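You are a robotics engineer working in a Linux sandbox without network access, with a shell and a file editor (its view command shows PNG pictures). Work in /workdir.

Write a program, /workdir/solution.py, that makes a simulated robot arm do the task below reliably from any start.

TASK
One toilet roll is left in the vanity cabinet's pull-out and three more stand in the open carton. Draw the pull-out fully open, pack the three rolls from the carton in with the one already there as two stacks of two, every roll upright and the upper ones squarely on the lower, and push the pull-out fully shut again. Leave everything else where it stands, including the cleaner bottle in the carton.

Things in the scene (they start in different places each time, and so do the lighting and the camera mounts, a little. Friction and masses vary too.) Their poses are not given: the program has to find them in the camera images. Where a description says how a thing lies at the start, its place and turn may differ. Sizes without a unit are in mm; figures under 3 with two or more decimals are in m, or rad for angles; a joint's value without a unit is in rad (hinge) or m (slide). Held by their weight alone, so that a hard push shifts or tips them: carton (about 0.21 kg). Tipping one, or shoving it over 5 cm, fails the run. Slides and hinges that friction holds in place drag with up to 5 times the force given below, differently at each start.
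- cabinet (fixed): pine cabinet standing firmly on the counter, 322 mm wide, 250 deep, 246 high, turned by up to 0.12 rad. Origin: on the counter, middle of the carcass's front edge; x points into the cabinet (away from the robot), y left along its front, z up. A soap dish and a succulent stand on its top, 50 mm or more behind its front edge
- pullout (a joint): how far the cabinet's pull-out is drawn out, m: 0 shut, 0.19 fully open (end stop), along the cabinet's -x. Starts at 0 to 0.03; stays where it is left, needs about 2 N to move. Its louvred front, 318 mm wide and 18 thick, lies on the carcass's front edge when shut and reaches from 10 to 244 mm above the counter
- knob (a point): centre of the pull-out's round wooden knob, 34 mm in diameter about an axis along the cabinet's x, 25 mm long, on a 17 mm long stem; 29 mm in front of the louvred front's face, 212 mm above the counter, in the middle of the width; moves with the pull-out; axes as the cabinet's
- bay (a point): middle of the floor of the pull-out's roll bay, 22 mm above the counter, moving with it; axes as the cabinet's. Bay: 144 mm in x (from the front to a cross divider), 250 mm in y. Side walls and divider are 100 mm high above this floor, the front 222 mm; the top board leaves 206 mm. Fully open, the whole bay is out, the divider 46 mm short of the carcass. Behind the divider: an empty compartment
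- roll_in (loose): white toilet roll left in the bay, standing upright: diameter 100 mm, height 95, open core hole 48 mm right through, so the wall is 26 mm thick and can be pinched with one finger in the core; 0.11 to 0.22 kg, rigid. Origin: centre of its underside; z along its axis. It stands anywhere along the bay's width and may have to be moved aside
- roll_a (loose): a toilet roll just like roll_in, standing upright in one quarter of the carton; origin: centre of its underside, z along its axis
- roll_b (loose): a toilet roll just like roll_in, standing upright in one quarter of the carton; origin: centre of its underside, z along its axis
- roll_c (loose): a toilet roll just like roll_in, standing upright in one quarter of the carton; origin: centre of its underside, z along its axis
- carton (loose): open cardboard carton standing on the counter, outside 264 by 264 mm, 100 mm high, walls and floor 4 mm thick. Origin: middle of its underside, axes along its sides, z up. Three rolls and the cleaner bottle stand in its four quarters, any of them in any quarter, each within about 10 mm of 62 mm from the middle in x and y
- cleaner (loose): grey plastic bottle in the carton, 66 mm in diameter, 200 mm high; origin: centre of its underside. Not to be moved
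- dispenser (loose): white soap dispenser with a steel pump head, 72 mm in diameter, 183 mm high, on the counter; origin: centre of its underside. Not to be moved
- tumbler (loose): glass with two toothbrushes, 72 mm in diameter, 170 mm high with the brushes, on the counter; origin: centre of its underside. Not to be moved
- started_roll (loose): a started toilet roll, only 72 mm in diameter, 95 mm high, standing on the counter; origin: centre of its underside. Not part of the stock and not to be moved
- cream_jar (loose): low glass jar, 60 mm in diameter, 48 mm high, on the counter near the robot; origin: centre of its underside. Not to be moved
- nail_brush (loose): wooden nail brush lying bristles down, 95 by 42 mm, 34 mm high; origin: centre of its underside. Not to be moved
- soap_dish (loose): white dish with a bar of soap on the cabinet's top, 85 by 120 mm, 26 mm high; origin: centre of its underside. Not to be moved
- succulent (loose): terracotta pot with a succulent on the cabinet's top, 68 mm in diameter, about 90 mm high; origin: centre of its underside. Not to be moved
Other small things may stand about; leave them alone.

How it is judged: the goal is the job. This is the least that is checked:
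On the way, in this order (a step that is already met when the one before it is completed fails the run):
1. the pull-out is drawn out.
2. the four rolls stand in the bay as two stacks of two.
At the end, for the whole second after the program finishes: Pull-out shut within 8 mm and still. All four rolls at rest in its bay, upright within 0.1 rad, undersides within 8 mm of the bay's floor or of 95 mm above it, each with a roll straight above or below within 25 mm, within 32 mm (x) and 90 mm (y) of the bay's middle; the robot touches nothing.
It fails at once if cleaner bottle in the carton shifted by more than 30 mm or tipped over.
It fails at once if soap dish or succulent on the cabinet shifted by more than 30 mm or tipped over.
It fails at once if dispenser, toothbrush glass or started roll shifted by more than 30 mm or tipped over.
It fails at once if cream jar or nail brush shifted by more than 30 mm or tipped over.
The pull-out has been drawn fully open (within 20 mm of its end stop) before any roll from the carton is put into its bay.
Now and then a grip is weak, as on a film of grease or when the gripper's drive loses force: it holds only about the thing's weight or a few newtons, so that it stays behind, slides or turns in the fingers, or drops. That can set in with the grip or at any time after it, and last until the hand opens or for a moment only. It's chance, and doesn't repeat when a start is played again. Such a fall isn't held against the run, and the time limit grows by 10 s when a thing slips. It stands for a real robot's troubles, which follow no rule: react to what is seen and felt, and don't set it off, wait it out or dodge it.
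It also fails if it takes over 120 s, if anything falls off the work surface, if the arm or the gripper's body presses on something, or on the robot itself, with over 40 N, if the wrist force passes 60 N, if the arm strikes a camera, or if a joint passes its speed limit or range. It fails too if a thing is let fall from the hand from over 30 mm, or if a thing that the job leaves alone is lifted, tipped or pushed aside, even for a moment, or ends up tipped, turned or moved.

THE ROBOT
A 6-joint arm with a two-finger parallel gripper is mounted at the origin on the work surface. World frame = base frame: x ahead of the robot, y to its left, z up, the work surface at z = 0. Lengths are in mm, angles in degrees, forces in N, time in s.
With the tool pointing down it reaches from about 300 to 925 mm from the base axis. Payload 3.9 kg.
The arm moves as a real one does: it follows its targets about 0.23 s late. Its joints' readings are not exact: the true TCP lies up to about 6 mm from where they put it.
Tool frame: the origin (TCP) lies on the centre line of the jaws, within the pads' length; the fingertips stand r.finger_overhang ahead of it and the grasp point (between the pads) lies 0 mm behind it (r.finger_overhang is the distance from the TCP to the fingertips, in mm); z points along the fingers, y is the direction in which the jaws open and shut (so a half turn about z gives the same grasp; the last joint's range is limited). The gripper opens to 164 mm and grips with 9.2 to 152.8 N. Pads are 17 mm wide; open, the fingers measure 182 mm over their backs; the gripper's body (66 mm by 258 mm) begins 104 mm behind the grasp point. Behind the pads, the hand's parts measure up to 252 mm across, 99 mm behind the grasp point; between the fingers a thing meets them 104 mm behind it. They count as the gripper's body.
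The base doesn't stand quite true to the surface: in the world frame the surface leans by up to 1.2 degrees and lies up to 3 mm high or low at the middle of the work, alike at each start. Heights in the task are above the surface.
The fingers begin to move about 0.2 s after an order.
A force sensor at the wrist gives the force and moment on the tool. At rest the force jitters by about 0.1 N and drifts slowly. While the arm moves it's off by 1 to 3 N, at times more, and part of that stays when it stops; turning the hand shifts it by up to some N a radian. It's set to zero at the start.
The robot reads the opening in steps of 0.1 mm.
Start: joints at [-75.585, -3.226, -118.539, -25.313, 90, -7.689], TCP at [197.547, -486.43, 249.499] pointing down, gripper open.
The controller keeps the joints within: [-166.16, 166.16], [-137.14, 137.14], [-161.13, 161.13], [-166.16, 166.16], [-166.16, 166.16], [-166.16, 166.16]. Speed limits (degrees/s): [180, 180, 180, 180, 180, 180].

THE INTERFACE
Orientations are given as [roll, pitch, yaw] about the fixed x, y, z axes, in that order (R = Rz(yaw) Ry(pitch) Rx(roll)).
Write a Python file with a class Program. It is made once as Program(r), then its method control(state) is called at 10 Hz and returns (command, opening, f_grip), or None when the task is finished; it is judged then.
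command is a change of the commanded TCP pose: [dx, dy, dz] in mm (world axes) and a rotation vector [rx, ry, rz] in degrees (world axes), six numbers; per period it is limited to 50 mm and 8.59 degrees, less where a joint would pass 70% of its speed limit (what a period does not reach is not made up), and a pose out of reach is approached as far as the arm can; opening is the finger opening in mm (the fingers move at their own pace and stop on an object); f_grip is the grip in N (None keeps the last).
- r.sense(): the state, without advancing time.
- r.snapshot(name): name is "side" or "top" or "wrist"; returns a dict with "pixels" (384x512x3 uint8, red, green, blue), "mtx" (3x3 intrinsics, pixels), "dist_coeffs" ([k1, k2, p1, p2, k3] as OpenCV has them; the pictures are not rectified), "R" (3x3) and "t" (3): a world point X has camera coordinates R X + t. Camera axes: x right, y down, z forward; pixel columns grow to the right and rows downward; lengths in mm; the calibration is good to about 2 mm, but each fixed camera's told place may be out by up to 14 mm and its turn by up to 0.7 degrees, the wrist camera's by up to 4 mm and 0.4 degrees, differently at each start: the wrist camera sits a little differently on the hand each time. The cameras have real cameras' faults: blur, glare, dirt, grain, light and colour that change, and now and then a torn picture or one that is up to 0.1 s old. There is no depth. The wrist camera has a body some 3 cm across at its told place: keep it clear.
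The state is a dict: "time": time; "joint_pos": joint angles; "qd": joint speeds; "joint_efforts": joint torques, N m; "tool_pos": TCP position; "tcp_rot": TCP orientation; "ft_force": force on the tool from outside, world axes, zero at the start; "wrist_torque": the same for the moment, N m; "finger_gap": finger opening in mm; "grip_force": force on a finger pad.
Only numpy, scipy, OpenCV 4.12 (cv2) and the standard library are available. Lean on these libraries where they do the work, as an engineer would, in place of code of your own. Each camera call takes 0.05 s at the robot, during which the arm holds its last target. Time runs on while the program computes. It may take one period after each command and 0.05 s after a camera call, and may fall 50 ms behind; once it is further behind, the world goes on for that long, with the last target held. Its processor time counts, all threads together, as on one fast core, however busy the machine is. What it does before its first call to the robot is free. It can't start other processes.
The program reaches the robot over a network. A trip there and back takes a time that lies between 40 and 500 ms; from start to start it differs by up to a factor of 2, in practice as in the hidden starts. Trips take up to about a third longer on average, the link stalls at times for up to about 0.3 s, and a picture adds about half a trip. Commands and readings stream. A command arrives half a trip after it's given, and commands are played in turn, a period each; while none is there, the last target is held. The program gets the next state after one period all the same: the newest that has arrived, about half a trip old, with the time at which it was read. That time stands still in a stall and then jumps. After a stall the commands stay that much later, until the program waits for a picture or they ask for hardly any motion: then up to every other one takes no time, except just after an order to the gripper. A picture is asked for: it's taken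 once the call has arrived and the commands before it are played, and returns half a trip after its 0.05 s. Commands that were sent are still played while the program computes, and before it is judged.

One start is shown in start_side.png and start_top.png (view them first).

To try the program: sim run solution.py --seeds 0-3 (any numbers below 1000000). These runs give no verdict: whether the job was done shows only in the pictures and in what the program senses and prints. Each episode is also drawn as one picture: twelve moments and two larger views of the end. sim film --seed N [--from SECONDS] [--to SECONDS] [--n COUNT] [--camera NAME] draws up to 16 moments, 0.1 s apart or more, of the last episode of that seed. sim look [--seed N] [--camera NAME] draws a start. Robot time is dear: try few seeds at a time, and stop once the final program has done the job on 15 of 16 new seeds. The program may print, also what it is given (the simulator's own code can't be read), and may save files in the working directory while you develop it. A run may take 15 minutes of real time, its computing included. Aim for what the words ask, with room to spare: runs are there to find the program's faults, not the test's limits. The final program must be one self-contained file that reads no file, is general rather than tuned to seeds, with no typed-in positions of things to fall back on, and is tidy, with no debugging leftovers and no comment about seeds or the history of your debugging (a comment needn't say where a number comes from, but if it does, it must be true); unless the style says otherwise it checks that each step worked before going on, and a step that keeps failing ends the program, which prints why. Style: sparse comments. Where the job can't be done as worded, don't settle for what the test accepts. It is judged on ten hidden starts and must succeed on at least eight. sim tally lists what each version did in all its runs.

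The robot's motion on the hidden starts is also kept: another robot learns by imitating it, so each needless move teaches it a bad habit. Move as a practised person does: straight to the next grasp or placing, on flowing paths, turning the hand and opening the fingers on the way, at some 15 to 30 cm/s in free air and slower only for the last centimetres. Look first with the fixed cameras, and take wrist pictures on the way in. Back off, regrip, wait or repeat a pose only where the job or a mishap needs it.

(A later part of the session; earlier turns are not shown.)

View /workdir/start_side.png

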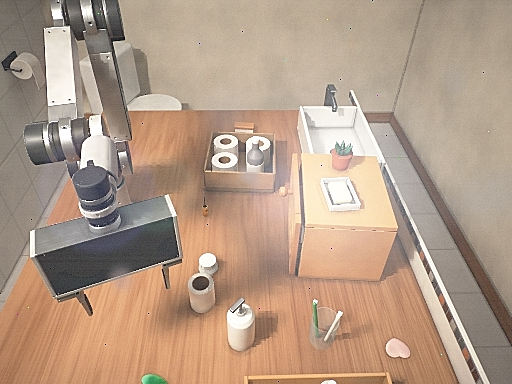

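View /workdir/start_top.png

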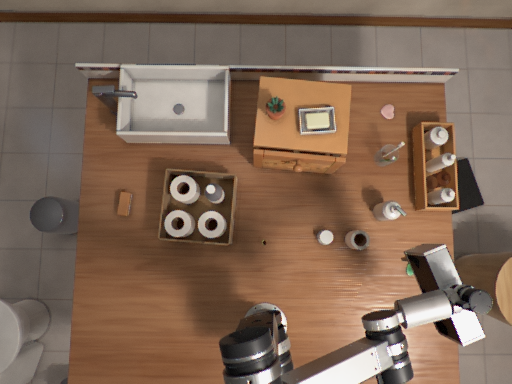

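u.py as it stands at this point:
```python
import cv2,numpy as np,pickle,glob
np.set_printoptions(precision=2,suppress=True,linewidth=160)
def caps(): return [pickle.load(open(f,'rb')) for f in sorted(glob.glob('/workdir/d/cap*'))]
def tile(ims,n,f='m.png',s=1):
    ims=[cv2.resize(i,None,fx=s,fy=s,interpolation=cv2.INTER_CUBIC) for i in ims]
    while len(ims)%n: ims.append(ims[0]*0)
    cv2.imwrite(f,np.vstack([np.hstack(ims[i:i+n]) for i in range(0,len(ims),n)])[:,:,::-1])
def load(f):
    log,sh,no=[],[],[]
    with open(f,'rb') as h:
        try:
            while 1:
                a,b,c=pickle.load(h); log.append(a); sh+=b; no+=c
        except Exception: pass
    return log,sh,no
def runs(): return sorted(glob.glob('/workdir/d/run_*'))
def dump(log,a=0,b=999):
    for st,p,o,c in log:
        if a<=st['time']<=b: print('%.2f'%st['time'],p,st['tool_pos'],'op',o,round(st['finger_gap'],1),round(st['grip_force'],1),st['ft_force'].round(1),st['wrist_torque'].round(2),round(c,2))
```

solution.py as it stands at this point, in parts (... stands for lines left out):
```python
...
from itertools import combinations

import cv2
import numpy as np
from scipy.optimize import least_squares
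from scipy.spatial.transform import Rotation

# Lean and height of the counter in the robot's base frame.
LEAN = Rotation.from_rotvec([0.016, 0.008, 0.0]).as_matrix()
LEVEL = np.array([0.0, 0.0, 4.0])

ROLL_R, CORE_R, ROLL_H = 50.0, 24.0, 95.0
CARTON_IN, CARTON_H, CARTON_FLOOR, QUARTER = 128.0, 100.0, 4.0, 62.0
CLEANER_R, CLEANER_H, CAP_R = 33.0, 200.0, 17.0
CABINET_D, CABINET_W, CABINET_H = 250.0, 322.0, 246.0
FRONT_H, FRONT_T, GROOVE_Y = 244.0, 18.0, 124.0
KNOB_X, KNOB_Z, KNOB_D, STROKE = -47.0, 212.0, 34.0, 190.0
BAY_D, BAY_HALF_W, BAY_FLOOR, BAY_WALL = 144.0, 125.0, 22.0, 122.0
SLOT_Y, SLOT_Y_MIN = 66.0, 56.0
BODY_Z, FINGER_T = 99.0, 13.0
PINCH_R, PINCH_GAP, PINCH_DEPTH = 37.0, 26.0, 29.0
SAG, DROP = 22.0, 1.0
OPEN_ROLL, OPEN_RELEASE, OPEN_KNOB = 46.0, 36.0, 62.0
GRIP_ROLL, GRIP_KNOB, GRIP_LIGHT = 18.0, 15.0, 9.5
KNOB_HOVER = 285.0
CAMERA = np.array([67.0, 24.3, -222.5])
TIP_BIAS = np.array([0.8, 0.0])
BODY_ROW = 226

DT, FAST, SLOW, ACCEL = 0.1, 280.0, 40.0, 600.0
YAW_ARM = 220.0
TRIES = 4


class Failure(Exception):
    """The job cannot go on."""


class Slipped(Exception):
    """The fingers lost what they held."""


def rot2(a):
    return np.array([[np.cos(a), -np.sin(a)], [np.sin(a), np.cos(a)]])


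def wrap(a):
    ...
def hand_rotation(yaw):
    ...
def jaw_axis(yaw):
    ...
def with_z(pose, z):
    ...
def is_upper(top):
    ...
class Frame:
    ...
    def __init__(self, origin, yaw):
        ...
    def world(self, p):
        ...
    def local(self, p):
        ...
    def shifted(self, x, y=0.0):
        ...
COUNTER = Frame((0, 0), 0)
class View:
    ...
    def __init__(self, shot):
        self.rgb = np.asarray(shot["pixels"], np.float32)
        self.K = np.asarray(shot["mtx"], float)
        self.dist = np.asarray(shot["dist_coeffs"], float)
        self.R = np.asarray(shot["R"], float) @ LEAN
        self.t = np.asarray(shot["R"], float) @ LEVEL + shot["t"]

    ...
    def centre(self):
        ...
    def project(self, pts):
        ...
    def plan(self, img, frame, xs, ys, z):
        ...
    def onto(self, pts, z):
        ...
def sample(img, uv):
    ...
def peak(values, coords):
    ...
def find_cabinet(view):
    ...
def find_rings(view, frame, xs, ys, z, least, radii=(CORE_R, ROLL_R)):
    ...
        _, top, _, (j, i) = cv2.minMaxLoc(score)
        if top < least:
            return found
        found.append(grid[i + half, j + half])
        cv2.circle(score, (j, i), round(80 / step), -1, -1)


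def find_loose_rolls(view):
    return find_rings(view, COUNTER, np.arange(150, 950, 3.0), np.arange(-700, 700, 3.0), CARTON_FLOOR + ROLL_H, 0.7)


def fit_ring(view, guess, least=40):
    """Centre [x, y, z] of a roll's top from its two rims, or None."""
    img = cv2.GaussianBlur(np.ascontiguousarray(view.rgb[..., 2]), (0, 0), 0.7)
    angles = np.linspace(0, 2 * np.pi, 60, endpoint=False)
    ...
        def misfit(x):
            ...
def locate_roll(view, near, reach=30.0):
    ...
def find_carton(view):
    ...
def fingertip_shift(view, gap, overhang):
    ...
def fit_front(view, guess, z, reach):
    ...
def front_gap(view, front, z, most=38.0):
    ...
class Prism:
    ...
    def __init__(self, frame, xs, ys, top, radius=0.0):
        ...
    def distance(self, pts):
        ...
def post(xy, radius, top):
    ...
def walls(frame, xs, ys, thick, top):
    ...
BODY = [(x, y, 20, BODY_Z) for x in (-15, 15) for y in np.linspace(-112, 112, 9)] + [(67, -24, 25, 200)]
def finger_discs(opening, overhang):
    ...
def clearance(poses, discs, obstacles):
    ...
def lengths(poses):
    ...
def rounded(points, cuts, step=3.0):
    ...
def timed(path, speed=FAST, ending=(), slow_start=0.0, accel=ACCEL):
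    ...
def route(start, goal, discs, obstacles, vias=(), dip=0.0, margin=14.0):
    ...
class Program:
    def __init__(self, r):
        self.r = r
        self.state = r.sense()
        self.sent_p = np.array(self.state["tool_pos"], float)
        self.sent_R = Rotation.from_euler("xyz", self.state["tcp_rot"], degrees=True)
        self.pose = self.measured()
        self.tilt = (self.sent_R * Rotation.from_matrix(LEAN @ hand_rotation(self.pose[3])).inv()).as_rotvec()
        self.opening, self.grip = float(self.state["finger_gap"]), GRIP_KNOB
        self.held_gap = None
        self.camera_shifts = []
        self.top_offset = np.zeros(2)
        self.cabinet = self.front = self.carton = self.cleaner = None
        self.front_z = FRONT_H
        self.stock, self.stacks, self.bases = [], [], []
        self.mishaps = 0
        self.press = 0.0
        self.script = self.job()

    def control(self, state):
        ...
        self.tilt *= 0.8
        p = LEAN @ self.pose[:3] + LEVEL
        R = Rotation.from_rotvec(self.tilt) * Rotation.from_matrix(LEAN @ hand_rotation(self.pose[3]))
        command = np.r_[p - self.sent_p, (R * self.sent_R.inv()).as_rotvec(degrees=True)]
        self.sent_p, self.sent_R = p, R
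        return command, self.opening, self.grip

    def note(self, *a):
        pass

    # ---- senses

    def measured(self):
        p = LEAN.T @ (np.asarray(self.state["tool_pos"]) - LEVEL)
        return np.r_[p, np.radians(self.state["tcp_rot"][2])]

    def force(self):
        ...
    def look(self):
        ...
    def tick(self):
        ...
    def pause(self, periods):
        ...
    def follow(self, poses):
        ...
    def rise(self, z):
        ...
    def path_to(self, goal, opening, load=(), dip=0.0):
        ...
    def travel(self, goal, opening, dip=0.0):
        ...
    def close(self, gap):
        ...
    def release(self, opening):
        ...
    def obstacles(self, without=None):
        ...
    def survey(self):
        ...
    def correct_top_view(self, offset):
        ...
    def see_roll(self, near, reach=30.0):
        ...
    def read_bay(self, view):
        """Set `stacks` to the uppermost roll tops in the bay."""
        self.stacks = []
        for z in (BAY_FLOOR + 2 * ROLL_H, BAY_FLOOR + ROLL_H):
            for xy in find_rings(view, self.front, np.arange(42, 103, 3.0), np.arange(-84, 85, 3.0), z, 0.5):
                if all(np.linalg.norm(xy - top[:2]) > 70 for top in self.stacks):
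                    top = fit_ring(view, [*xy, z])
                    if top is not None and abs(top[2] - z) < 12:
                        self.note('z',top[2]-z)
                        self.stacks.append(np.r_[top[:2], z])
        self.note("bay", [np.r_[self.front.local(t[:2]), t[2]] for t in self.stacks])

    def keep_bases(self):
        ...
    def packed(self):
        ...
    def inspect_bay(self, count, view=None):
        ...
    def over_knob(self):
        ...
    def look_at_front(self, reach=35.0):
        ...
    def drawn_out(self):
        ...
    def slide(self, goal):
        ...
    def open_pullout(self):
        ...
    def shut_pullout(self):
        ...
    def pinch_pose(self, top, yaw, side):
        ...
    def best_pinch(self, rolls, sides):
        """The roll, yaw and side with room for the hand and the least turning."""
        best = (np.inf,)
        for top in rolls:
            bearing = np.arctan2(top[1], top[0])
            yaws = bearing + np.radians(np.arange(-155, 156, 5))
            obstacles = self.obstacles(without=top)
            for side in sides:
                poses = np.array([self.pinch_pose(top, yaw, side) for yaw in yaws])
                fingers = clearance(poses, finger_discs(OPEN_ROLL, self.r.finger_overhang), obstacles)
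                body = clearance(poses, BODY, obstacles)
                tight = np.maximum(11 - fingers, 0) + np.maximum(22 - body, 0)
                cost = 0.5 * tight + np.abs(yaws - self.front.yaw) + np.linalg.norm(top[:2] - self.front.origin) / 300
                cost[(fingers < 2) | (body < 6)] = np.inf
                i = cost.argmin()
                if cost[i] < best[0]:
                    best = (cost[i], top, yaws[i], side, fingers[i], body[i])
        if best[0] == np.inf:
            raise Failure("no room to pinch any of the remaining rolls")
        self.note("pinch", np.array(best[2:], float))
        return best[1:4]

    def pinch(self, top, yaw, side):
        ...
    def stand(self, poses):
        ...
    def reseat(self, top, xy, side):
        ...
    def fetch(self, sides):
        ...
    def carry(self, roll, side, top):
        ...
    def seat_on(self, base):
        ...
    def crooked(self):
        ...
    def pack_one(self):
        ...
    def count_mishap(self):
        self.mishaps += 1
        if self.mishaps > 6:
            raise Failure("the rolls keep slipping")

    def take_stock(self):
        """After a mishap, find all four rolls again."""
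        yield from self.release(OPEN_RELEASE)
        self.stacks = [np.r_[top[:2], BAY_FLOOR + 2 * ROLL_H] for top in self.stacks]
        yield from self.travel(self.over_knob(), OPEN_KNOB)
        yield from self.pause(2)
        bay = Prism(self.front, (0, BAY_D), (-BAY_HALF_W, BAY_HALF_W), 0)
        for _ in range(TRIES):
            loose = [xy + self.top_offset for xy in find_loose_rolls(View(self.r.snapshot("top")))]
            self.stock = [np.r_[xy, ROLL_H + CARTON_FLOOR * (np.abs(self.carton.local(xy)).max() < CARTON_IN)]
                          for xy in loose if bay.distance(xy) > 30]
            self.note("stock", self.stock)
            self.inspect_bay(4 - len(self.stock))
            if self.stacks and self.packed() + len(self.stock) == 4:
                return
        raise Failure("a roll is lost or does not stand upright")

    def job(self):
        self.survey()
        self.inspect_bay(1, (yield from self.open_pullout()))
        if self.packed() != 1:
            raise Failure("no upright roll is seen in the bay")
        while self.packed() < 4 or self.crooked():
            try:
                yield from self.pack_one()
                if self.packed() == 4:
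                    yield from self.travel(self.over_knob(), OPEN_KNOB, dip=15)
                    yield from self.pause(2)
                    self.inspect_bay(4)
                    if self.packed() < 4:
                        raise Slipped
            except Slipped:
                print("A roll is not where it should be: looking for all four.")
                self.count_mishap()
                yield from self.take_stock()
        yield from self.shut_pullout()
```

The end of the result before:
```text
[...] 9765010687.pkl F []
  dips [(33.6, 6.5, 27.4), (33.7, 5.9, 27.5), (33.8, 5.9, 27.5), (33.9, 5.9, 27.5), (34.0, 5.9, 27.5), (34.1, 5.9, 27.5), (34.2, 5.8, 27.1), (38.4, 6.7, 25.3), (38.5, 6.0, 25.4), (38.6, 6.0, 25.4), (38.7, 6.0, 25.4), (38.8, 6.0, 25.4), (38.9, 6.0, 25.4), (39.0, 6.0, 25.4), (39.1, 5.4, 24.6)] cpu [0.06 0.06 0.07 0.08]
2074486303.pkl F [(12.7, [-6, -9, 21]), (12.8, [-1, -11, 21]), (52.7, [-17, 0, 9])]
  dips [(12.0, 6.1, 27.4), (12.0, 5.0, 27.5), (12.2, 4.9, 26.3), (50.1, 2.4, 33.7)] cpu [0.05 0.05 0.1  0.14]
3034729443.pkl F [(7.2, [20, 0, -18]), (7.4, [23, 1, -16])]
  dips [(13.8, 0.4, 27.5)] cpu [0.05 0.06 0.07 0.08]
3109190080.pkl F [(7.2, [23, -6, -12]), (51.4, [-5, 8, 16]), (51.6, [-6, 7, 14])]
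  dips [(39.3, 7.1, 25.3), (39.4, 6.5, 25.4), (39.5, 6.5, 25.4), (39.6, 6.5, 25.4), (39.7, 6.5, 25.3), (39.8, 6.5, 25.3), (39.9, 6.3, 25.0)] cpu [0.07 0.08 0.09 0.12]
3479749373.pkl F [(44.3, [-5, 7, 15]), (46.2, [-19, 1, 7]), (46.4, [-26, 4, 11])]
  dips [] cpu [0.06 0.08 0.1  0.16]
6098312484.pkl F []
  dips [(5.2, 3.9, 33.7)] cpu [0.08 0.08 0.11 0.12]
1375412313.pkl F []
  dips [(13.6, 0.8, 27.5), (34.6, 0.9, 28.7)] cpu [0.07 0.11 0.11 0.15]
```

```bash
cd /workdir; python3 -c "
from u import *
for f in runs()[5:]:
  log,_,_=load(f); ev=[]; t0=None
  for a,b in zip(log,log[1:]):
    g0,g1=a[0]['grip_force'],b[0]['grip_force']
    if g0<1 and g1>=1: t0=b[0]['time']
    if b[2]==0 and g0>8 and g1<0.85*g0 and not (8.5<g1<11.5 and b[0]['time']-t0>2): ev.append((round(b[0]['time']-t0,1),round(g0,1),round(g1,1)))
  if ev: print(f[-14:],ev)
"
cat > inj.txt <<'E'

_Q=Program
class Program(_Q):
    n=0; k=0; prev=99; fake=0
    def control(s, st):
        if s.fake>0: st=dict(st,finger_gap=5.0) if s.fake<5 else st
        out=_Q.control(s, st)
        if out is None: return out
        c,o,g=out
        if o==0 and s.prev!=0: s.n+=1; s.k=0
        s.prev=o; s.k+=1
        if PLAN.get(s.n)==s.k:
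            s.fake=9; s.knob=s.held_gap==KNOB_D-2; print('inject',st['time'],s.pose)
        if s.fake>0:
            s.fake-=1
            if s.knob:
                o=62
                if s.held_gap is None: s.fake=0
            elif s.fake>=5: o=40
            else: s.fake=0
        return c,o,g
E
mk(){ (cat dev.py; echo "PLAN=$2"; cat inj.txt) > $1; }
mk inj_a.py "{1:13,6:14}"; mk inj_b.py "{2:36}"; mk inj_c.py "{3:27}"; mk inj_d.py "{3:39}"
for x in a b c d; do sim run inj_$x.py --seeds 20 > o_$x.txt; grep -v -E " (z|slid|pinch) [\[-]?[ 0-9-]|printed" o_$x.txt; done
```

```text
8782567683.pkl [(0.3, 17.5, 9.4), (0.2, 20.4, 15.1), (0.2, 16.1, 11.2)]
8795216932.pkl [(0.2, 21.2, 12.2)]
8861611600.pkl [(0.3, 17.3, 9.2)]
9766473372.pkl [(0.3, 17.3, 9.3)]
3349335133.pkl [(0.2, 17.6, 9.4), (3.8, 20.9, 11.8)]
7161470955.pkl [(0.4, 17.2, 9.3)]
1664890625.pkl [(0.2, 17.2, 9.1)]
1790786136.pkl [(0.3, 17.1, 9.0)]
1881544154.pkl [(0.4, 17.3, 9.7)]
6514741057.pkl [(0.4, 17.1, 9.2)]
9765010687.pkl [(0.2, 17.4, 6.5), (0.2, 16.4, 6.7)]
2074486303.pkl [(0.3, 17.0, 9.4), (0.5, 9.5, 6.1)]
3109190080.pkl [(0.3, 17.4, 9.4), (0.2, 16.7, 7.1)]
3479749373.pkl [(0.4, 17.3, 9.1)]
6098312484.pkl [(0.3, 19.1, 10.7)]
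1375412313.pkl [(0.1, 17.6, 9.7), (0.2, 9.7, 8.0)]
seed 20: ran (53.75 s)
  peaks (forces smoothed over 0.04 s; joint_speed as a share of its limit): {'wrist_N': 19.41, 'joint_speed': 0.34}
    /workdir/d/run_1799219954986569268.pkl
    2.9 front [ 574.96 -156.63] 0.014 247.374
    2.9 gap 12.278 [ 1.24 15.54]
    inject 5.2417 [ 472.19 -158.11  209.57    0.01]
    The knob slipped from the fingers.
    7.4 front [ 531.89 -157.48] 0.023 246.702
    7.4 drawn 55.356
    12.2 front [ 397.61 -159.47] 0.015 246.282
    12.2 drawn 189.658
    12.2 bay [array([ 66.57, -57.5 , 117.  ])]
    15.2 roll [526.24 266.54  99.  ] [528.27 267.57 102.37]
    21.4 press 0.005
    22.2 roll [468.62 -92.41 117.  ] [468.55 -93.17 119.22]
    25.0 roll [516.27 381.57  99.  ] [516.48 381.42 102.38]
    31.5 press 0.146
    32.4 roll [ 465.02 -215.98  212.  ] [ 465.06 -216.84  214.79]
    35.6 roll [402.27 261.57  99.  ] [404.32 262.54 101.04]
    41.6 press 0.0
    43.2 front [ 397.49 -159.36] 0.021 246.033
    43.2 bay [array([ 67.56, -58.78, 212.  ]), array([ 73.57,  64.34, 212.  ])]
    43.2 drawn 189.773
    inject 45.7083 [ 420.42 -158.    210.55    0.02]
    The knob slipped from the fingers.
    47.4 front [ 507.86 -157.99] 0.016 246.564
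    47.4 drawn 79.395 0.42
    52.0 front [ 587.15 -157.12] 0.015 247.276
    52.0 drawn 0.099 0.166
seed 20 drawn, picture: /workdir/pics/film_40_20.png
1 run
seed 20: ran (45.5 s)
  peaks (forces smoothed over 0.04 s; joint_speed as a share of its limit): {'wrist_N': 19.46, 'joint_speed': 0.34}
    /workdir/d/run_1799220036979007379.pkl
    2.9 front [ 574.96 -156.63] 0.014 247.374
    2.9 gap 12.278 [ 1.24 15.54]
    8.1 front [ 398.05 -159.19] 0.017 246.269
    8.1 drawn 189.213
    8.1 bay [array([ 66.62, -57.7 , 117.  ])]
    11.0 roll [526.24 266.54  99.  ] [528.12 267.64 102.41]
    inject 15.9833 [ 469.6  -129.1   109.01    0.02]
    16.7 press 0.0
    17.6 roll [469.04 -92.11 117.  ] [467.09 -93.62 120.58]
    20.4 roll [516.12 381.64  99.  ] [516.3  381.36 102.5 ]
    26.7 press 0.345
    27.6 roll [ 465.53 -215.88  212.  ] [ 465.26 -216.63  214.45]
    30.9 roll [402.12 261.64  99.  ] [404.24 262.32 101.02]
    36.8 press 0.0
    38.4 front [ 398.09 -159.35] 0.021 245.903
    38.4 bay [array([ 67.36, -58.74, 212.  ]), array([ 71.42,  63.68, 212.  ])]
    38.4 drawn 189.177
    43.7 front [ 586.9  -156.96] 0.018 247.26
    43.7 drawn 0.351 0.325
seed 20 drawn, picture: /workdir/pics/film_41_20.png
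1 run
seed 20: ran (60.23 s)
  peaks (forces smoothed over 0.04 s; joint_speed as a share of its limit): {'wrist_N': 18.71, 'joint_speed': 0.4}
    /workdir/d/run_1799220111456885737.pkl
    2.9 front [ 574.96 -156.63] 0.014 247.374
    2.9 gap 12.278 [ 1.24 15.54]
    8.1 front [ 398.05 -159.19] 0.017 246.269
    8.1 drawn 189.213
    8.1 bay [array([ 66.62, -57.7 , 117.  ])]
    11.0 roll [526.24 266.54  99.  ] [528.12 267.64 102.41]
    17.1 press 3.506
    18.0 roll [469.04 -92.11 117.  ] [469.07 -93.52 119.29]
    20.8 roll [516.12 381.64  99.  ] [516.29 381.4  102.57]
    inject 24.8333 [489.16  16.44 244.     0.02]
    A roll is not where it should be: looking for all four.
    27.8 stock [array([405.12, 261.64,  99.  ]), array([453.12,  42.64,  95.  ])]
    27.8 front [ 398.06 -159.35] 0.015 245.876
    27.8 bay [array([ 73.26,  65.77, 117.  ]), array([ 66.53, -57.59, 117.  ])]
    30.5 roll [453.12  42.64  95.  ] [454.56  41.28  96.43]
    36.0 press 0.0
    36.9 roll [ 465.46 -215.93  212.  ] [ 465.43 -215.96  213.55]
    40.1 roll [405.12 261.64  99.  ] [403.84 262.86 101.34]
    The roll slipped out as it was lifted.
    45.8 roll [403.84 262.86  99.  ] [402.56 262.97 100.57]
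    51.6 press 0.263
    53.2 front [ 397.63 -159.15] 0.021 246.04
    53.2 bay [array([ 75.32,  64.75, 212.  ]), array([ 67.51, -57.68, 212.  ])]
    53.2 drawn 189.628
    58.5 front [ 586.95 -156.82] 0.018 247.284
    58.5 drawn 0.299 0.302
seed 20 drawn, picture: /workdir/pics/film_42_20.png
1 run
seed 20: ran (45.5 s)
  peaks (forces smoothed over 0.04 s; joint_speed as a share of its limit): {'wrist_N': 19.68, 'joint_speed': 0.34}
    /workdir/d/run_1799220255356840707.pkl
    2.9 front [ 574.96 -156.63] 0.014 247.374
    2.9 gap 12.278 [ 1.24 15.54]
    8.1 front [ 398.05 -159.19] 0.017 246.269
    8.1 drawn 189.213
    8.1 bay [array([ 66.62, -57.7 , 117.  ])]
    11.0 roll [526.24 266.54  99.  ] [528.12 267.64 102.41]
    17.1 press 0.065
    18.0 roll [469.04 -92.11 117.  ] [468.83 -92.64 120.08]
    20.8 roll [516.12 381.64  99.  ] [516.27 381.36 102.43]
    inject 26.0417 [ 466.12 -252.52  203.96    0.02]
    26.7 press 0.0
    27.6 roll [ 465.53 -215.88  212.  ] [ 464.61 -214.85  214.59]
    30.9 roll [402.12 261.64  99.  ] [404.19 262.32 101.05]
    36.8 press 0.139
    38.4 front [ 397.98 -159.37] 0.021 245.924
    38.4 bay [array([ 66.77, -56.85, 212.  ]), array([ 73.35,  64.57, 212.  ])]
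    38.4 drawn 189.289
    43.7 front [ 587.   -156.99] 0.018 247.254
    43.7 drawn 0.251 0.275
seed 20 drawn, picture: /workdir/pics/film_43_20.png
1 run
```

```bash
cd /workdir; cp solution.py s_notes.py; python3 - <<'E'
import re
s=open('solution.py').read()
def rep(a,b):
    global s
    assert s.count(a)>=1,a
    s=s.replace(a,b)
rep('''    def note(self, *a):
        pass

''','')
s=re.sub(r"\n *self\.note\(.*","",s)
i=s.index("# Lean and height"); j=s.index("class Failure")
s=s[:i]+'''# Calibration of the cell: the counter's lean and height in the robot's base frame.
LEAN = Rotation.from_rotvec([0.016, 0.008, 0.0]).as_matrix()
LEVEL = np.array([0.0, 0.0, 4.0])

ROLL_R, CORE_R, ROLL_H = 50.0, 24.0, 95.0
CARTON_IN, CARTON_H, CARTON_FLOOR, QUARTER = 128.0, 100.0, 4.0, 62.0
CLEANER_R, CLEANER_H, CAP_R = 33.0, 200.0, 17.0
CABINET_D, CABINET_W, CABINET_H = 250.0, 322.0, 246.0
FRONT_H, FRONT_T, GROOVE_Y = 244.0, 18.0, 124.0
KNOB_X, KNOB_Z, KNOB_D, STROKE = -47.0, 212.0, 34.0, 190.0
BAY_D, BAY_HALF_W, BAY_FLOOR, BAY_WALL = 144.0, 125.0, 22.0, 122.0

BODY_Z, FINGER_T = 99.0, 13.0
CAMERA = np.array([67.0, 24.3, -222.5])  # wrist camera in the tool frame
TIP_BIAS = np.array([0.8, 0.0])          # offset of the fingertips' outline, camera axes
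BODY_ROW = 226                           # the gripper's body hides the wrist picture below this row

SLOT_Y, SLOT_Y_MIN = 66.0, 56.0          # a stack's distance from the bay's middle: aimed at, least
PINCH_R, PINCH_GAP, PINCH_DEPTH = 37.0, 26.0, 29.0
SAG = 22.0                               # room left under a carried roll in case it slides
DROP = 1.0                               # height of a roll when the fingers open
OPEN_ROLL, OPEN_RELEASE, OPEN_KNOB = 46.0, 36.0, 62.0
GRIP_ROLL, GRIP_KNOB, GRIP_LIGHT = 18.0, 15.0, 9.5
KNOB_HOVER = 285.0

DT, FAST, SLOW, ACCEL = 0.1, 280.0, 40.0, 600.0
YAW_ARM = 220.0                          # path length that one rad of turning counts for
TRIES, MISHAPS = 4, 6


'''+s[j:]
rep("self.mishaps > 6","self.mishaps > MISHAPS")
rep('"""The fingers lost what they held."""','"""A thing is not in the fingers, or not where it should be."""')
rep("""                    self.stacks.append(np.r_[top[:2], z])""","""                    self.stacks.append(np.r_[top[:2], z])""")
rep("""                if self.packed() == 4:
                    yield""","""                if self.packed() == 4:
                    yield""")
rep("""        yield from self.shut_pullout()
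""","""        places = [self.front.local(top[:2]) - [BAY_D / 2, 0] for top in self.stacks]
        yield from self.shut_pullout()
        print("Done: pull-out shut on two stacks at", *np.round(places).tolist(), "mm from the bay's middle.")
""")
rep("        self.stacks = [np.r_[top[:2], BAY_FLOOR + 2 * ROLL_H]","        # Until the bay is seen again, keep clear of it as if it were full.\n        self.stacks = [np.r_[top[:2], BAY_FLOOR + 2 * ROLL_H]")
rep("        self.stock, self.stacks, self.bases = [], [], []","        # Tops [x, y, z] of the rolls: outside the bay, uppermost in it, lowest in it.\n        self.stock, self.stacks, self.bases = [], [], []")
rep("def find_loose_rolls(view):\n    return find_rings(view, COUNTER, np.arange(150, 950, 3.0), np.arange(-700, 700, 3.0), CARTON_FLOOR + ROLL_H, 0.7)","def find_loose_rolls(view):\n    xs, ys = np.arange(150, 950, 3.0), np.arange(-700, 700, 3.0)\n    return find_rings(view, COUNTER, xs, ys, CARTON_FLOOR + ROLL_H, 0.7)")
rep("        self.R = np.asarray(shot[\"R\"], float) @ LEAN\n","        self.hand = None\n        self.R = np.asarray(shot[\"R\"], float) @ LEAN\n")
rep("best = (cost[i], top, yaws[i], side, fingers[i], body[i])","best = (cost[i], top, yaws[i], side)")
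rep("return best[1:4]","return best[1:]")
open('solution.py','w').write(s)
E
sed -n '385,$p' solution.py; awk 'length>120{print FILENAME": "FNR}' solution.py
```

```text
    u = np.linspace(0, 1, 24)[:, None]
    out = [points[:1]]
    for i, (before, after) in enumerate(cuts, 1):
        share_in = min(before / legs[i - 1], 1.0 if i == 1 else 0.5)
        share_out = min(after / legs[i], 1.0 if i == len(cuts) else 0.5)
        a = points[i] + (points[i - 1] - points[i]) * share_in
        b = points[i] + (points[i + 1] - points[i]) * share_out
        out.append((1 - u) ** 2 * a + 2 * u * (1 - u) * points[i] + u ** 2 * b)
    out = np.vstack(out + [points[-1:]])
    s = np.r_[0, np.cumsum(lengths(out))]
    even = np.linspace(0, s[-1], max(int(s[-1] / step), 6) + 1)
    return np.stack([np.interp(even, s, column) for column in out.T], 1)


def timed(path, speed=FAST, ending=(), slow_start=0.0, accel=ACCEL):
    """One pose per period along `path`, from rest to rest; `ending` lists (last distance, speed)."""
    ds = np.maximum(lengths(path), 1e-6)
    s = np.r_[0, np.cumsum(ds)]
    bend = np.linalg.norm(np.diff(np.diff(path[:, :3], axis=0) / ds[:, None], axis=0), axis=1) / ds[1:]
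    v = np.r_[0, np.minimum(speed, np.sqrt(1.5 * accel / np.maximum(bend, 1e-6))), 0]
    v[s < slow_start] = np.minimum(v[s < slow_start], SLOW)
    for distance, limit in ending:
        v[s > s[-1] - distance] = np.minimum(v[s > s[-1] - distance], limit)
    v = np.sqrt((v ** 2 + 2 * accel * np.abs(s - s[:, None])).min(1))
    t = np.r_[0, np.cumsum(2 * ds / (v[:-1] + v[1:]))]
    ticks = np.linspace(0, t[-1], int(np.ceil(t[-1] / DT)) + 1)[1:]
    return np.stack([np.interp(ticks, t, column) for column in path.T], 1)


def route(start, goal, discs, obstacles, vias=(), dip=0.0, margin=14.0):
    """The shortest clear path that rises, crosses over (round a via if need be) and ends at `goal`."""
    best, best_cost = None, np.inf
    for via in (None, *vias):
        for z in np.arange(max(start[2], goal[2] + dip), 480, 15.0):
            points, cuts = [start], []
            if z > start[2] + 1:
                points.append(with_z(start, z))
                cuts.append((min(z - start[2], 45), 90))
            if via is not None:
                first, second = np.linalg.norm(via - start[:2]), np.linalg.norm(via - goal[:2])
                points.append([*via, z, start[3] + (goal[3] - start[3]) * first / (first + second)])
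                cuts.append((90, 90))
            if z > goal[2] + 1:
                points.append(with_z(goal, z))
                cuts.append((90, min(z - goal[2], 45)))
            coarse = rounded(points + [goal], cuts, 12.0)
            cost = lengths(coarse).sum()
            if cost > best_cost:
                break
            away = np.minimum(*(np.linalg.norm((coarse - end)[:, [0, 1, 3]] * [1, 1, 130], axis=1) for end in (start, goal)))
            if np.all((clearance(coarse, discs, obstacles) > np.minimum(margin, 2 + away / 5)) | (away < 0.5)):
                best, best_cost = rounded(points + [goal], cuts), cost
                break
    if best is None:
        raise Failure("no clear path for the hand")
    return best


# ---------------------------------------------------------------- the job

class Program:
    def __init__(self, r):
        self.r = r
        self.state = r.sense()
        self.sent_p = np.array(self.state["tool_pos"], float)
        self.sent_R = Rotation.from_euler("xyz", self.state["tcp_rot"], degrees=True)
        self.pose = self.measured()
        self.tilt = (self.sent_R * Rotation.from_matrix(LEAN @ hand_rotation(self.pose[3])).inv()).as_rotvec()
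        self.opening, self.grip = float(self.state["finger_gap"]), GRIP_KNOB
        self.held_gap = None
        self.camera_shifts = []
        self.top_offset = np.zeros(2)
        self.cabinet = self.front = self.carton = self.cleaner = None
        self.front_z = FRONT_H
        # Tops [x, y, z] of the rolls: outside the bay, uppermost in it, lowest in it.
        self.stock, self.stacks, self.bases = [], [], []
        self.mishaps = 0
        self.press = 0.0
        self.script = self.job()

    def control(self, state):
        self.state = state
        try:
            next(self.script)
        except StopIteration:
            return None
        except Failure as reason:
            print(f"Stopped at {state['time']:.1f} s: {reason}")
            return None
        self.tilt *= 0.8
        p = LEAN @ self.pose[:3] + LEVEL
        R = Rotation.from_rotvec(self.tilt) * Rotation.from_matrix(LEAN @ hand_rotation(self.pose[3]))
        command = np.r_[p - self.sent_p, (R * self.sent_R.inv()).as_rotvec(degrees=True)]
        self.sent_p, self.sent_R = p, R
        return command, self.opening, self.grip

    # ---- senses

    def measured(self):
        p = LEAN.T @ (np.asarray(self.state["tool_pos"]) - LEVEL)
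        return np.r_[p, np.radians(self.state["tcp_rot"][2])]

    def force(self):
        return LEAN.T @ np.asarray(self.state["ft_force"])

    def look(self):
        """A wrist picture, with the hand's pose in `hand` and the camera's place set by the fingertips."""
        view = View(self.r.snapshot("wrist"))
        yaw = np.arctan2(view.R[0, 1], view.R[0, 0]) + np.pi / 2
        view.hand = np.r_[view.centre - hand_rotation(yaw) @ CAMERA, yaw]
        shift = fingertip_shift(view, self.opening, self.r.finger_overhang)
        if shift is not None:
            self.camera_shifts.append(shift)
        if self.camera_shifts:
            view.t += np.median(self.camera_shifts, axis=0)
        return view

    # ---- motions

    def tick(self):
        yield
        if self.held_gap is not None and self.state["finger_gap"] < self.held_gap - 8:
            self.held_gap = None
            raise Slipped

    def pause(self, periods):
        for _ in range(periods):
            yield from self.tick()

    def follow(self, poses):
        for self.pose in poses:
            yield from self.tick()

    def rise(self, z):
        yield from self.follow(timed(rounded([self.pose, with_z(self.pose, z)], [])))

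    def path_to(self, goal, opening, load=(), dip=0.0):
        discs = BODY + finger_discs(opening, self.r.finger_overhang) + list(load)
        vias = [self.front.world([BAY_D / 2 + 15, y]) for y in (-235, 235)]
        return route(self.pose, goal, discs, self.obstacles(), vias, dip)

    def travel(self, goal, opening, dip=0.0):
        poses = timed(self.path_to(goal, max(self.opening, opening), dip=dip))
        yield from self.follow(poses[:len(poses) // 2])
        self.opening = opening
        yield from self.follow(poses[len(poses) // 2:])

    def close(self, gap):
        """Shut the fingers on something about `gap` thick."""
        self.opening = 0.0
        last = np.inf
        for _ in range(20):
            yield
            now = self.state["finger_gap"]
            if now < gap + 4 and (self.state["grip_force"] > 0.5 * self.grip or abs(now - last) < 0.3):
                break
            last = now
        if abs(self.state["finger_gap"] - gap) > 5:
            raise Slipped
        self.held_gap = gap

    def release(self, opening):
        self.held_gap, self.opening = None, opening
        before = self.state["finger_gap"]
        for _ in range(15):
            yield
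            self.press = max(self.press, self.force()[2])
            if self.state["finger_gap"] > min(before + 2, opening - 1):
                return
        raise Failure("the fingers do not open")

    # ---- the scene

    def obstacles(self, without=None):
        half = CABINET_W / 2
        things = [Prism(self.cabinet, (0, CABINET_D), (-half, half), CABINET_H),
                  Prism(self.cabinet, (50, CABINET_D), (-half, half), CABINET_H + 100),
                  Prism(self.front, (-FRONT_T, 0), (-half, half), FRONT_H),
                  Prism(self.front, (KNOB_X, -FRONT_T), (0, 0), KNOB_Z + KNOB_D / 2, KNOB_D / 2),
                  self.cleaner]
        things += walls(self.front, (0, BAY_D), (-BAY_HALF_W, BAY_HALF_W), 10, BAY_WALL)
        things += walls(self.carton, (-CARTON_IN, CARTON_IN), (-CARTON_IN, CARTON_IN), 4, CARTON_H)
        return things + [post(top, ROLL_R, top[2]) for top in self.stock + self.stacks if top is not without]

    def survey(self):
        for _ in range(TRIES):
            view = View(self.r.snapshot("top"))
            self.cabinet, carton = find_cabinet(view), find_carton(view)
            if self.cabinet is not None and carton is not None:
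                self.carton, self.stock, self.cleaner = carton
                self.front = self.cabinet.shifted(-15)
                return
        raise Failure("the top camera shows no cabinet or no carton with three rolls")

    def correct_top_view(self, offset):
        """Move all that only the top camera has seen by that camera's error."""
        self.top_offset = self.top_offset + offset
        self.carton.origin += offset
        self.cleaner.frame.origin += offset
        for top in self.stock:
            top[:2] += offset

    def see_roll(self, near, reach=30.0):
        for _ in range(2):
            top = locate_roll(self.look(), near, reach)
            if top is not None:
                return top[:2]
        return None

    def read_bay(self, view):
        """Set `stacks` to the uppermost roll tops in the bay."""
        self.stacks = []
        for z in (BAY_FLOOR + 2 * ROLL_H, BAY_FLOOR + ROLL_H):
            for xy in find_rings(view, self.front, np.arange(42, 103, 3.0), np.arange(-84, 85, 3.0), z, 0.5):
                if all(np.linalg.norm(xy - top[:2]) > 70 for top in self.stacks):
                    top = fit_ring(view, [*xy, z])
                    if top is not None and abs(top[2] - z) < 12:
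                        self.stacks.append(np.r_[top[:2], z])

    def keep_bases(self):
        """Remember the lower rolls, for when they are hidden under the upper ones."""
        hidden = [base for base in self.bases
                  if any(is_upper(top) and np.linalg.norm(top[:2] - base[:2]) < 60 for top in self.stacks)]
        self.bases = hidden + [top.copy() for top in self.stacks if not is_upper(top)]

    def packed(self):
        return sum(1 + is_upper(top) for top in self.stacks)

    def inspect_bay(self, count, view=None):
        """From over the knob, look into the bay; look again if it does not show `count` rolls."""
        before = self.front
        for _ in range(3):
            self.read_bay(view or self.look_at_front())
            if self.packed() == count:
                break
            view = None
        for base in self.bases:
            base[:2] += self.front.origin - before.origin
        self.keep_bases()

    # ---- the pull-out

    def over_knob(self):
        return np.r_[self.front.world([KNOB_X, 0]), KNOB_HOVER, self.front.yaw]

    def look_at_front(self, reach=35.0):
        for _ in range(TRIES):
            view = self.look()
            found = fit_front(view, self.front, self.front_z, reach)
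            if found is not None and abs(found[1] - FRONT_H) < 14 and abs(found[0].yaw - self.front.yaw) < 0.06:
                self.front, self.front_z = found
                return view
        raise Failure("the wrist camera does not find the pull-out's front")

    def drawn_out(self):
        return -self.cabinet.local(self.front.origin)[0]

    def slide(self, goal):
        """Take the knob, slide the pull-out against its stop at `goal`, let go, rise and look."""
        travel = self.drawn_out() - goal
        axis = np.sign(travel) * np.array([np.cos(self.cabinet.yaw), np.sin(self.cabinet.yaw), 0])
        knob = with_z(self.over_knob(), KNOB_Z - 3)
        self.grip = GRIP_KNOB
        path = rounded([self.pose, with_z(knob, FRONT_H + 20), knob], [(20, 20)])
        yield from self.follow(timed(path, 180, [(3, SLOW)]))
        rest, give = self.force(), np.zeros(3)
        try:
            yield from self.close(KNOB_D - 2)
            end = knob + np.r_[axis, 0] * (abs(travel) + 1.0)
            for pose in timed(rounded([knob, end], []), 160, [(5, 25)], accel=350):
                # Yield sideways and upward to the runners.
                load = self.force() - rest
                give += 0.02 * np.clip(load - axis * (load @ axis), -15, 15)
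                self.pose = pose + np.r_[give, 0]
                yield from self.tick()
            yield from self.pause(2)
            moved, slipped = abs(travel), False
        except Slipped:
            print("The knob slipped from the fingers.")
            # Fingers that slip while pushing go on to push the front itself.
            hand = self.pose if travel > 0 else self.measured()
            moved, slipped = max((hand - knob)[:3] @ axis - 25, 0), True
        self.front = self.front.shifted(np.sign(travel) * moved)
        yield from self.release(OPEN_KNOB)
        if not slipped:
            yield from self.rise(KNOB_HOVER)
            return self.look_at_front()
        path = rounded([self.pose, with_z(self.pose, KNOB_HOVER), self.over_knob()], [(15, 25)])
        yield from self.follow(timed(path))
        yield from self.pause(2)
        return self.look_at_front(55)

    def open_pullout(self):
        self.opening = OPEN_KNOB
        goal = self.over_knob()
        path = rounded([self.pose, with_z(goal, goal[2] + 25), goal], [(90, 25)])
        yield from self.follow(timed(path))
        yield from self.pause(2)
        view = self.look_at_front()
        cabinet = self.front.shifted(front_gap(view, self.front, self.front_z))
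        self.correct_top_view(cabinet.origin - self.cabinet.origin)
        self.cabinet = cabinet
        for _ in range(TRIES):
            view = yield from self.slide(STROKE)
            if self.drawn_out() > STROKE - 5:
                run = self.cabinet.origin - self.front.origin
                self.front.yaw = np.mean([self.front.yaw, self.cabinet.yaw, np.arctan2(run[1], run[0])])
                self.cabinet = self.front.shifted(min(self.drawn_out(), STROKE))
                return view
        raise Failure("the pull-out does not come fully open")

    def shut_pullout(self):
        for _ in range(TRIES):
            view = yield from self.slide(0.0)
            gap = front_gap(view, self.front, self.front_z)
            if self.drawn_out() < 8 and min(gap, self.drawn_out()) < 3:
                return
        raise Failure("the pull-out does not shut")

    # ---- the rolls

    def pinch_pose(self, top, yaw, side):
        """The hand on the wall of the roll at `top`, with the roll on its left (side 1) or right (-1)."""
        return np.r_[top[:2] - side * PINCH_R * jaw_axis(yaw), top[2] - PINCH_DEPTH, yaw]

    def best_pinch(self, rolls, sides):
        """The roll, yaw and side with room for the hand and the least turning."""
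        best = (np.inf,)
        for top in rolls:
            bearing = np.arctan2(top[1], top[0])
            yaws = bearing + np.radians(np.arange(-155, 156, 5))
            obstacles = self.obstacles(without=top)
            for side in sides:
                poses = np.array([self.pinch_pose(top, yaw, side) for yaw in yaws])
                fingers = clearance(poses, finger_discs(OPEN_ROLL, self.r.finger_overhang), obstacles)
                body = clearance(poses, BODY, obstacles)
                tight = np.maximum(11 - fingers, 0) + np.maximum(22 - body, 0)
                cost = 0.5 * tight + np.abs(yaws - self.front.yaw) + np.linalg.norm(top[:2] - self.front.origin) / 300
                cost[(fingers < 2) | (body < 6)] = np.inf
                i = cost.argmin()
                if cost[i] < best[0]:
                    best = (cost[i], top, yaws[i], side)
        if best[0] == np.inf:
            raise Failure("no room to pinch any of the remaining rolls")
        return best[1:]

    def pinch(self, top, yaw, side):
        goal = self.pinch_pose(top, yaw, side)
        self.grip, self.opening = GRIP_ROLL, OPEN_ROLL
        if np.linalg.norm(goal[:2] - self.pose[:2]) > 35:
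            path = rounded([self.pose, with_z(goal, self.pose[2]), goal], [(45, 60)])
        else:
            path = rounded([self.pose, with_z(goal, top[2] + 35), goal], [(40, 20)])
        yield from self.follow(timed(path, 200, [(4, SLOW)]))
        yield from self.close(PINCH_GAP)

    def stand(self, poses):
        """Follow `poses` down to where the held roll stands, and let go.

        The last part is done with a light grip, so that a roll hanging low is pushed back, not crushed.
        """
        for self.pose in poses:
            if np.linalg.norm(self.pose[:3] - poses[-1, :3]) < 70:
                self.grip = GRIP_LIGHT
            yield from self.tick()
        yield from self.pause(1)
        self.press = 0.0
        yield from self.release(OPEN_RELEASE)

    def reseat(self, top, xy, side):
        """Lift the roll at `top` in the bay a little and stand it at `xy`."""
        yaw = self.front.yaw
        if np.linalg.norm(self.pose[:2] - self.over_knob()[:2]) > 30:
            yield from self.travel(with_z(self.pinch_pose(top, yaw, side), top[2] + 60), OPEN_ROLL)
        yield from self.pinch(top, yaw, side)
        top[:2] = xy
        end = self.pinch_pose(top + [0, 0, DROP], yaw, side)
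        z = end[2] + 10
        path = rounded([self.pose, with_z(self.pose, z), with_z(end, z), end], [(8, 12), (12, 8)], 1.0)
        yield from self.stand(timed(path, 150, [(4, 30)], accel=450))

    def fetch(self, sides):
        """Pinch one of the loose rolls; returns it and the side of the hand it is on."""
        top, yaw, side = self.best_pinch(self.stock, sides)
        hover = with_z(self.pinch_pose(top, yaw, side), top[2] + 100)
        nearby = np.linalg.norm((hover - self.pose)[[0, 1, 3]] * [1, 1, YAW_ARM]) < 60
        yield from self.travel(hover, OPEN_ROLL, dip=0 if nearby else 25)
        yield from self.pause(1)
        seen = self.see_roll(top)
        if seen is None:
            raise Slipped
        if len(self.stock) == 3 and self.mishaps == 0:
            self.correct_top_view(seen - top[:2])
        top[:2] = seen
        yield from self.pinch(top, yaw, side)
        return top, side

    def carry(self, roll, side, top):
        """Take the pinched `roll` to stand with its top at `top`; False if it stayed where it was."""
        self.stock = [other for other in self.stock if other is not roll]
        start, goal = self.pose, self.pinch_pose(top + [0, 0, DROP], self.front.yaw, side)
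        load = [(0, side * PINCH_R, ROLL_R, PINCH_DEPTH - ROLL_H - SAG)]
        path = self.path_to(goal, OPEN_RELEASE, load)
        try:
            yield from self.stand(timed(path, ending=[(70, 170), (4, 30)], slow_start=3))
            return True
        except Slipped:
            if np.linalg.norm(self.measured()[:2] - start[:2]) > 15:
                raise
        print("The roll slipped out as it was lifted.")
        self.count_mishap()
        yield from self.release(OPEN_ROLL)
        self.stock.append(roll)
        return False

    def seat_on(self, base):
        """Where a roll is to stand on the one at `base`: straight above, unless that is too tight."""
        x, y = self.front.local(base[:2])
        others = [self.front.local(top[:2])[1] for top in self.stacks if np.linalg.norm(top[:2] - base[:2]) > 70]
        for other in others:
            y += np.sign(y - other) * np.clip(2 * ROLL_R + 8 - abs(y - other), 0, 6)
        return self.front.world([max(x, ROLL_R + 8), y])

    def crooked(self):
        """An upper roll that is not squarely on the lower one, with its proper place."""
        for top in self.stacks:
            for base in self.bases:
                if is_upper(top) and 9 < np.linalg.norm(top[:2] - self.seat_on(base)) < 60:
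                    return top, self.seat_on(base)
        return None

    def pack_one(self):
        lows = [top for top in self.stacks if not is_upper(top)]
        y = self.front.local(self.stacks[0][:2])[1]
        if self.crooked():
            top, xy = self.crooked()
            self.count_mishap()
            yield from self.reseat(top, xy, -np.sign(self.front.local(xy)[1]))
        elif self.packed() == 1 and abs(y) < SLOT_Y_MIN:
            top, side = lows[0], np.sign(y) or 1.0
            yield from self.reseat(top, self.front.world([BAY_D / 2, side * SLOT_Y]), side)
        else:
            if len(self.stacks) == 1:
                base, sides = None, [-np.sign(y)]
                top = np.r_[self.front.world([BAY_D / 2, sides[0] * SLOT_Y]), BAY_FLOOR + ROLL_H]
            else:
                base = max(lows, key=lambda low: np.linalg.norm(low[:2] - self.carton.origin))
                top = np.r_[self.seat_on(base), base[2] + ROLL_H]
                others = [post(other, ROLL_R, other[2]) for other in self.stacks if other is not base]
                fingers = finger_discs(OPEN_RELEASE, self.r.finger_overhang)
                sides = [s for s in (1, -1) if clearance(self.pinch_pose(top, self.front.yaw, s), fingers, others)[0] > 3]
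            roll, side = yield from self.fetch(sides)
            if not (yield from self.carry(roll, side, top)):
                return
            self.stacks = [other for other in self.stacks if other is not base] + [top]
        if self.packed() < 4:
            yield from self.rise(top[2] + 80)
            seen = self.see_roll(top)
            if seen is None or np.linalg.norm(seen - top[:2]) > 6 or self.press > 25:
                raise Slipped
            top[:2] = seen
            self.keep_bases()

    def count_mishap(self):
        self.mishaps += 1
        if self.mishaps > MISHAPS:
            raise Failure("the rolls keep slipping")

    def take_stock(self):
        """After a mishap, find all four rolls again."""
        yield from self.release(OPEN_RELEASE)
        # Until the bay is seen again, keep clear of it as if it were full.
        self.stacks = [np.r_[top[:2], BAY_FLOOR + 2 * ROLL_H] for top in self.stacks]
        yield from self.travel(self.over_knob(), OPEN_KNOB)
        yield from self.pause(2)
        bay = Prism(self.front, (0, BAY_D), (-BAY_HALF_W, BAY_HALF_W), 0)
        for _ in range(TRIES):
            loose = [xy + self.top_offset for xy in find_loose_rolls(View(self.r.snapshot("top")))]
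            self.stock = [np.r_[xy, ROLL_H + CARTON_FLOOR * (np.abs(self.carton.local(xy)).max() < CARTON_IN)]
                          for xy in loose if bay.distance(xy) > 30]
            self.inspect_bay(4 - len(self.stock))
            if self.stacks and self.packed() + len(self.stock) == 4:
                return
        raise Failure("a roll is lost or does not stand upright")

    def job(self):
        self.survey()
        self.inspect_bay(1, (yield from self.open_pullout()))
        if self.packed() != 1:
            raise Failure("no upright roll is seen in the bay")
        while self.packed() < 4 or self.crooked():
            try:
                yield from self.pack_one()
                if self.packed() == 4:
                    yield from self.travel(self.over_knob(), OPEN_KNOB, dip=15)
                    yield from self.pause(2)
                    self.inspect_bay(4)
                    if self.packed() < 4:
                        raise Slipped
            except Slipped:
                print("A roll is not where it should be: looking for all four.")
                self.count_mishap()
                yield from self.take_stock()
        places = [self.front.local(top[:2]) - [BAY_D / 2, 0] for top in self.stacks]
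        yield from self.shut_pullout()
        print("Done: pull-out shut on two stacks at", *np.round(places).tolist(), "mm from the bay's middle.")
solution.py: 311
solution.py: 434
solution.py: 835
```

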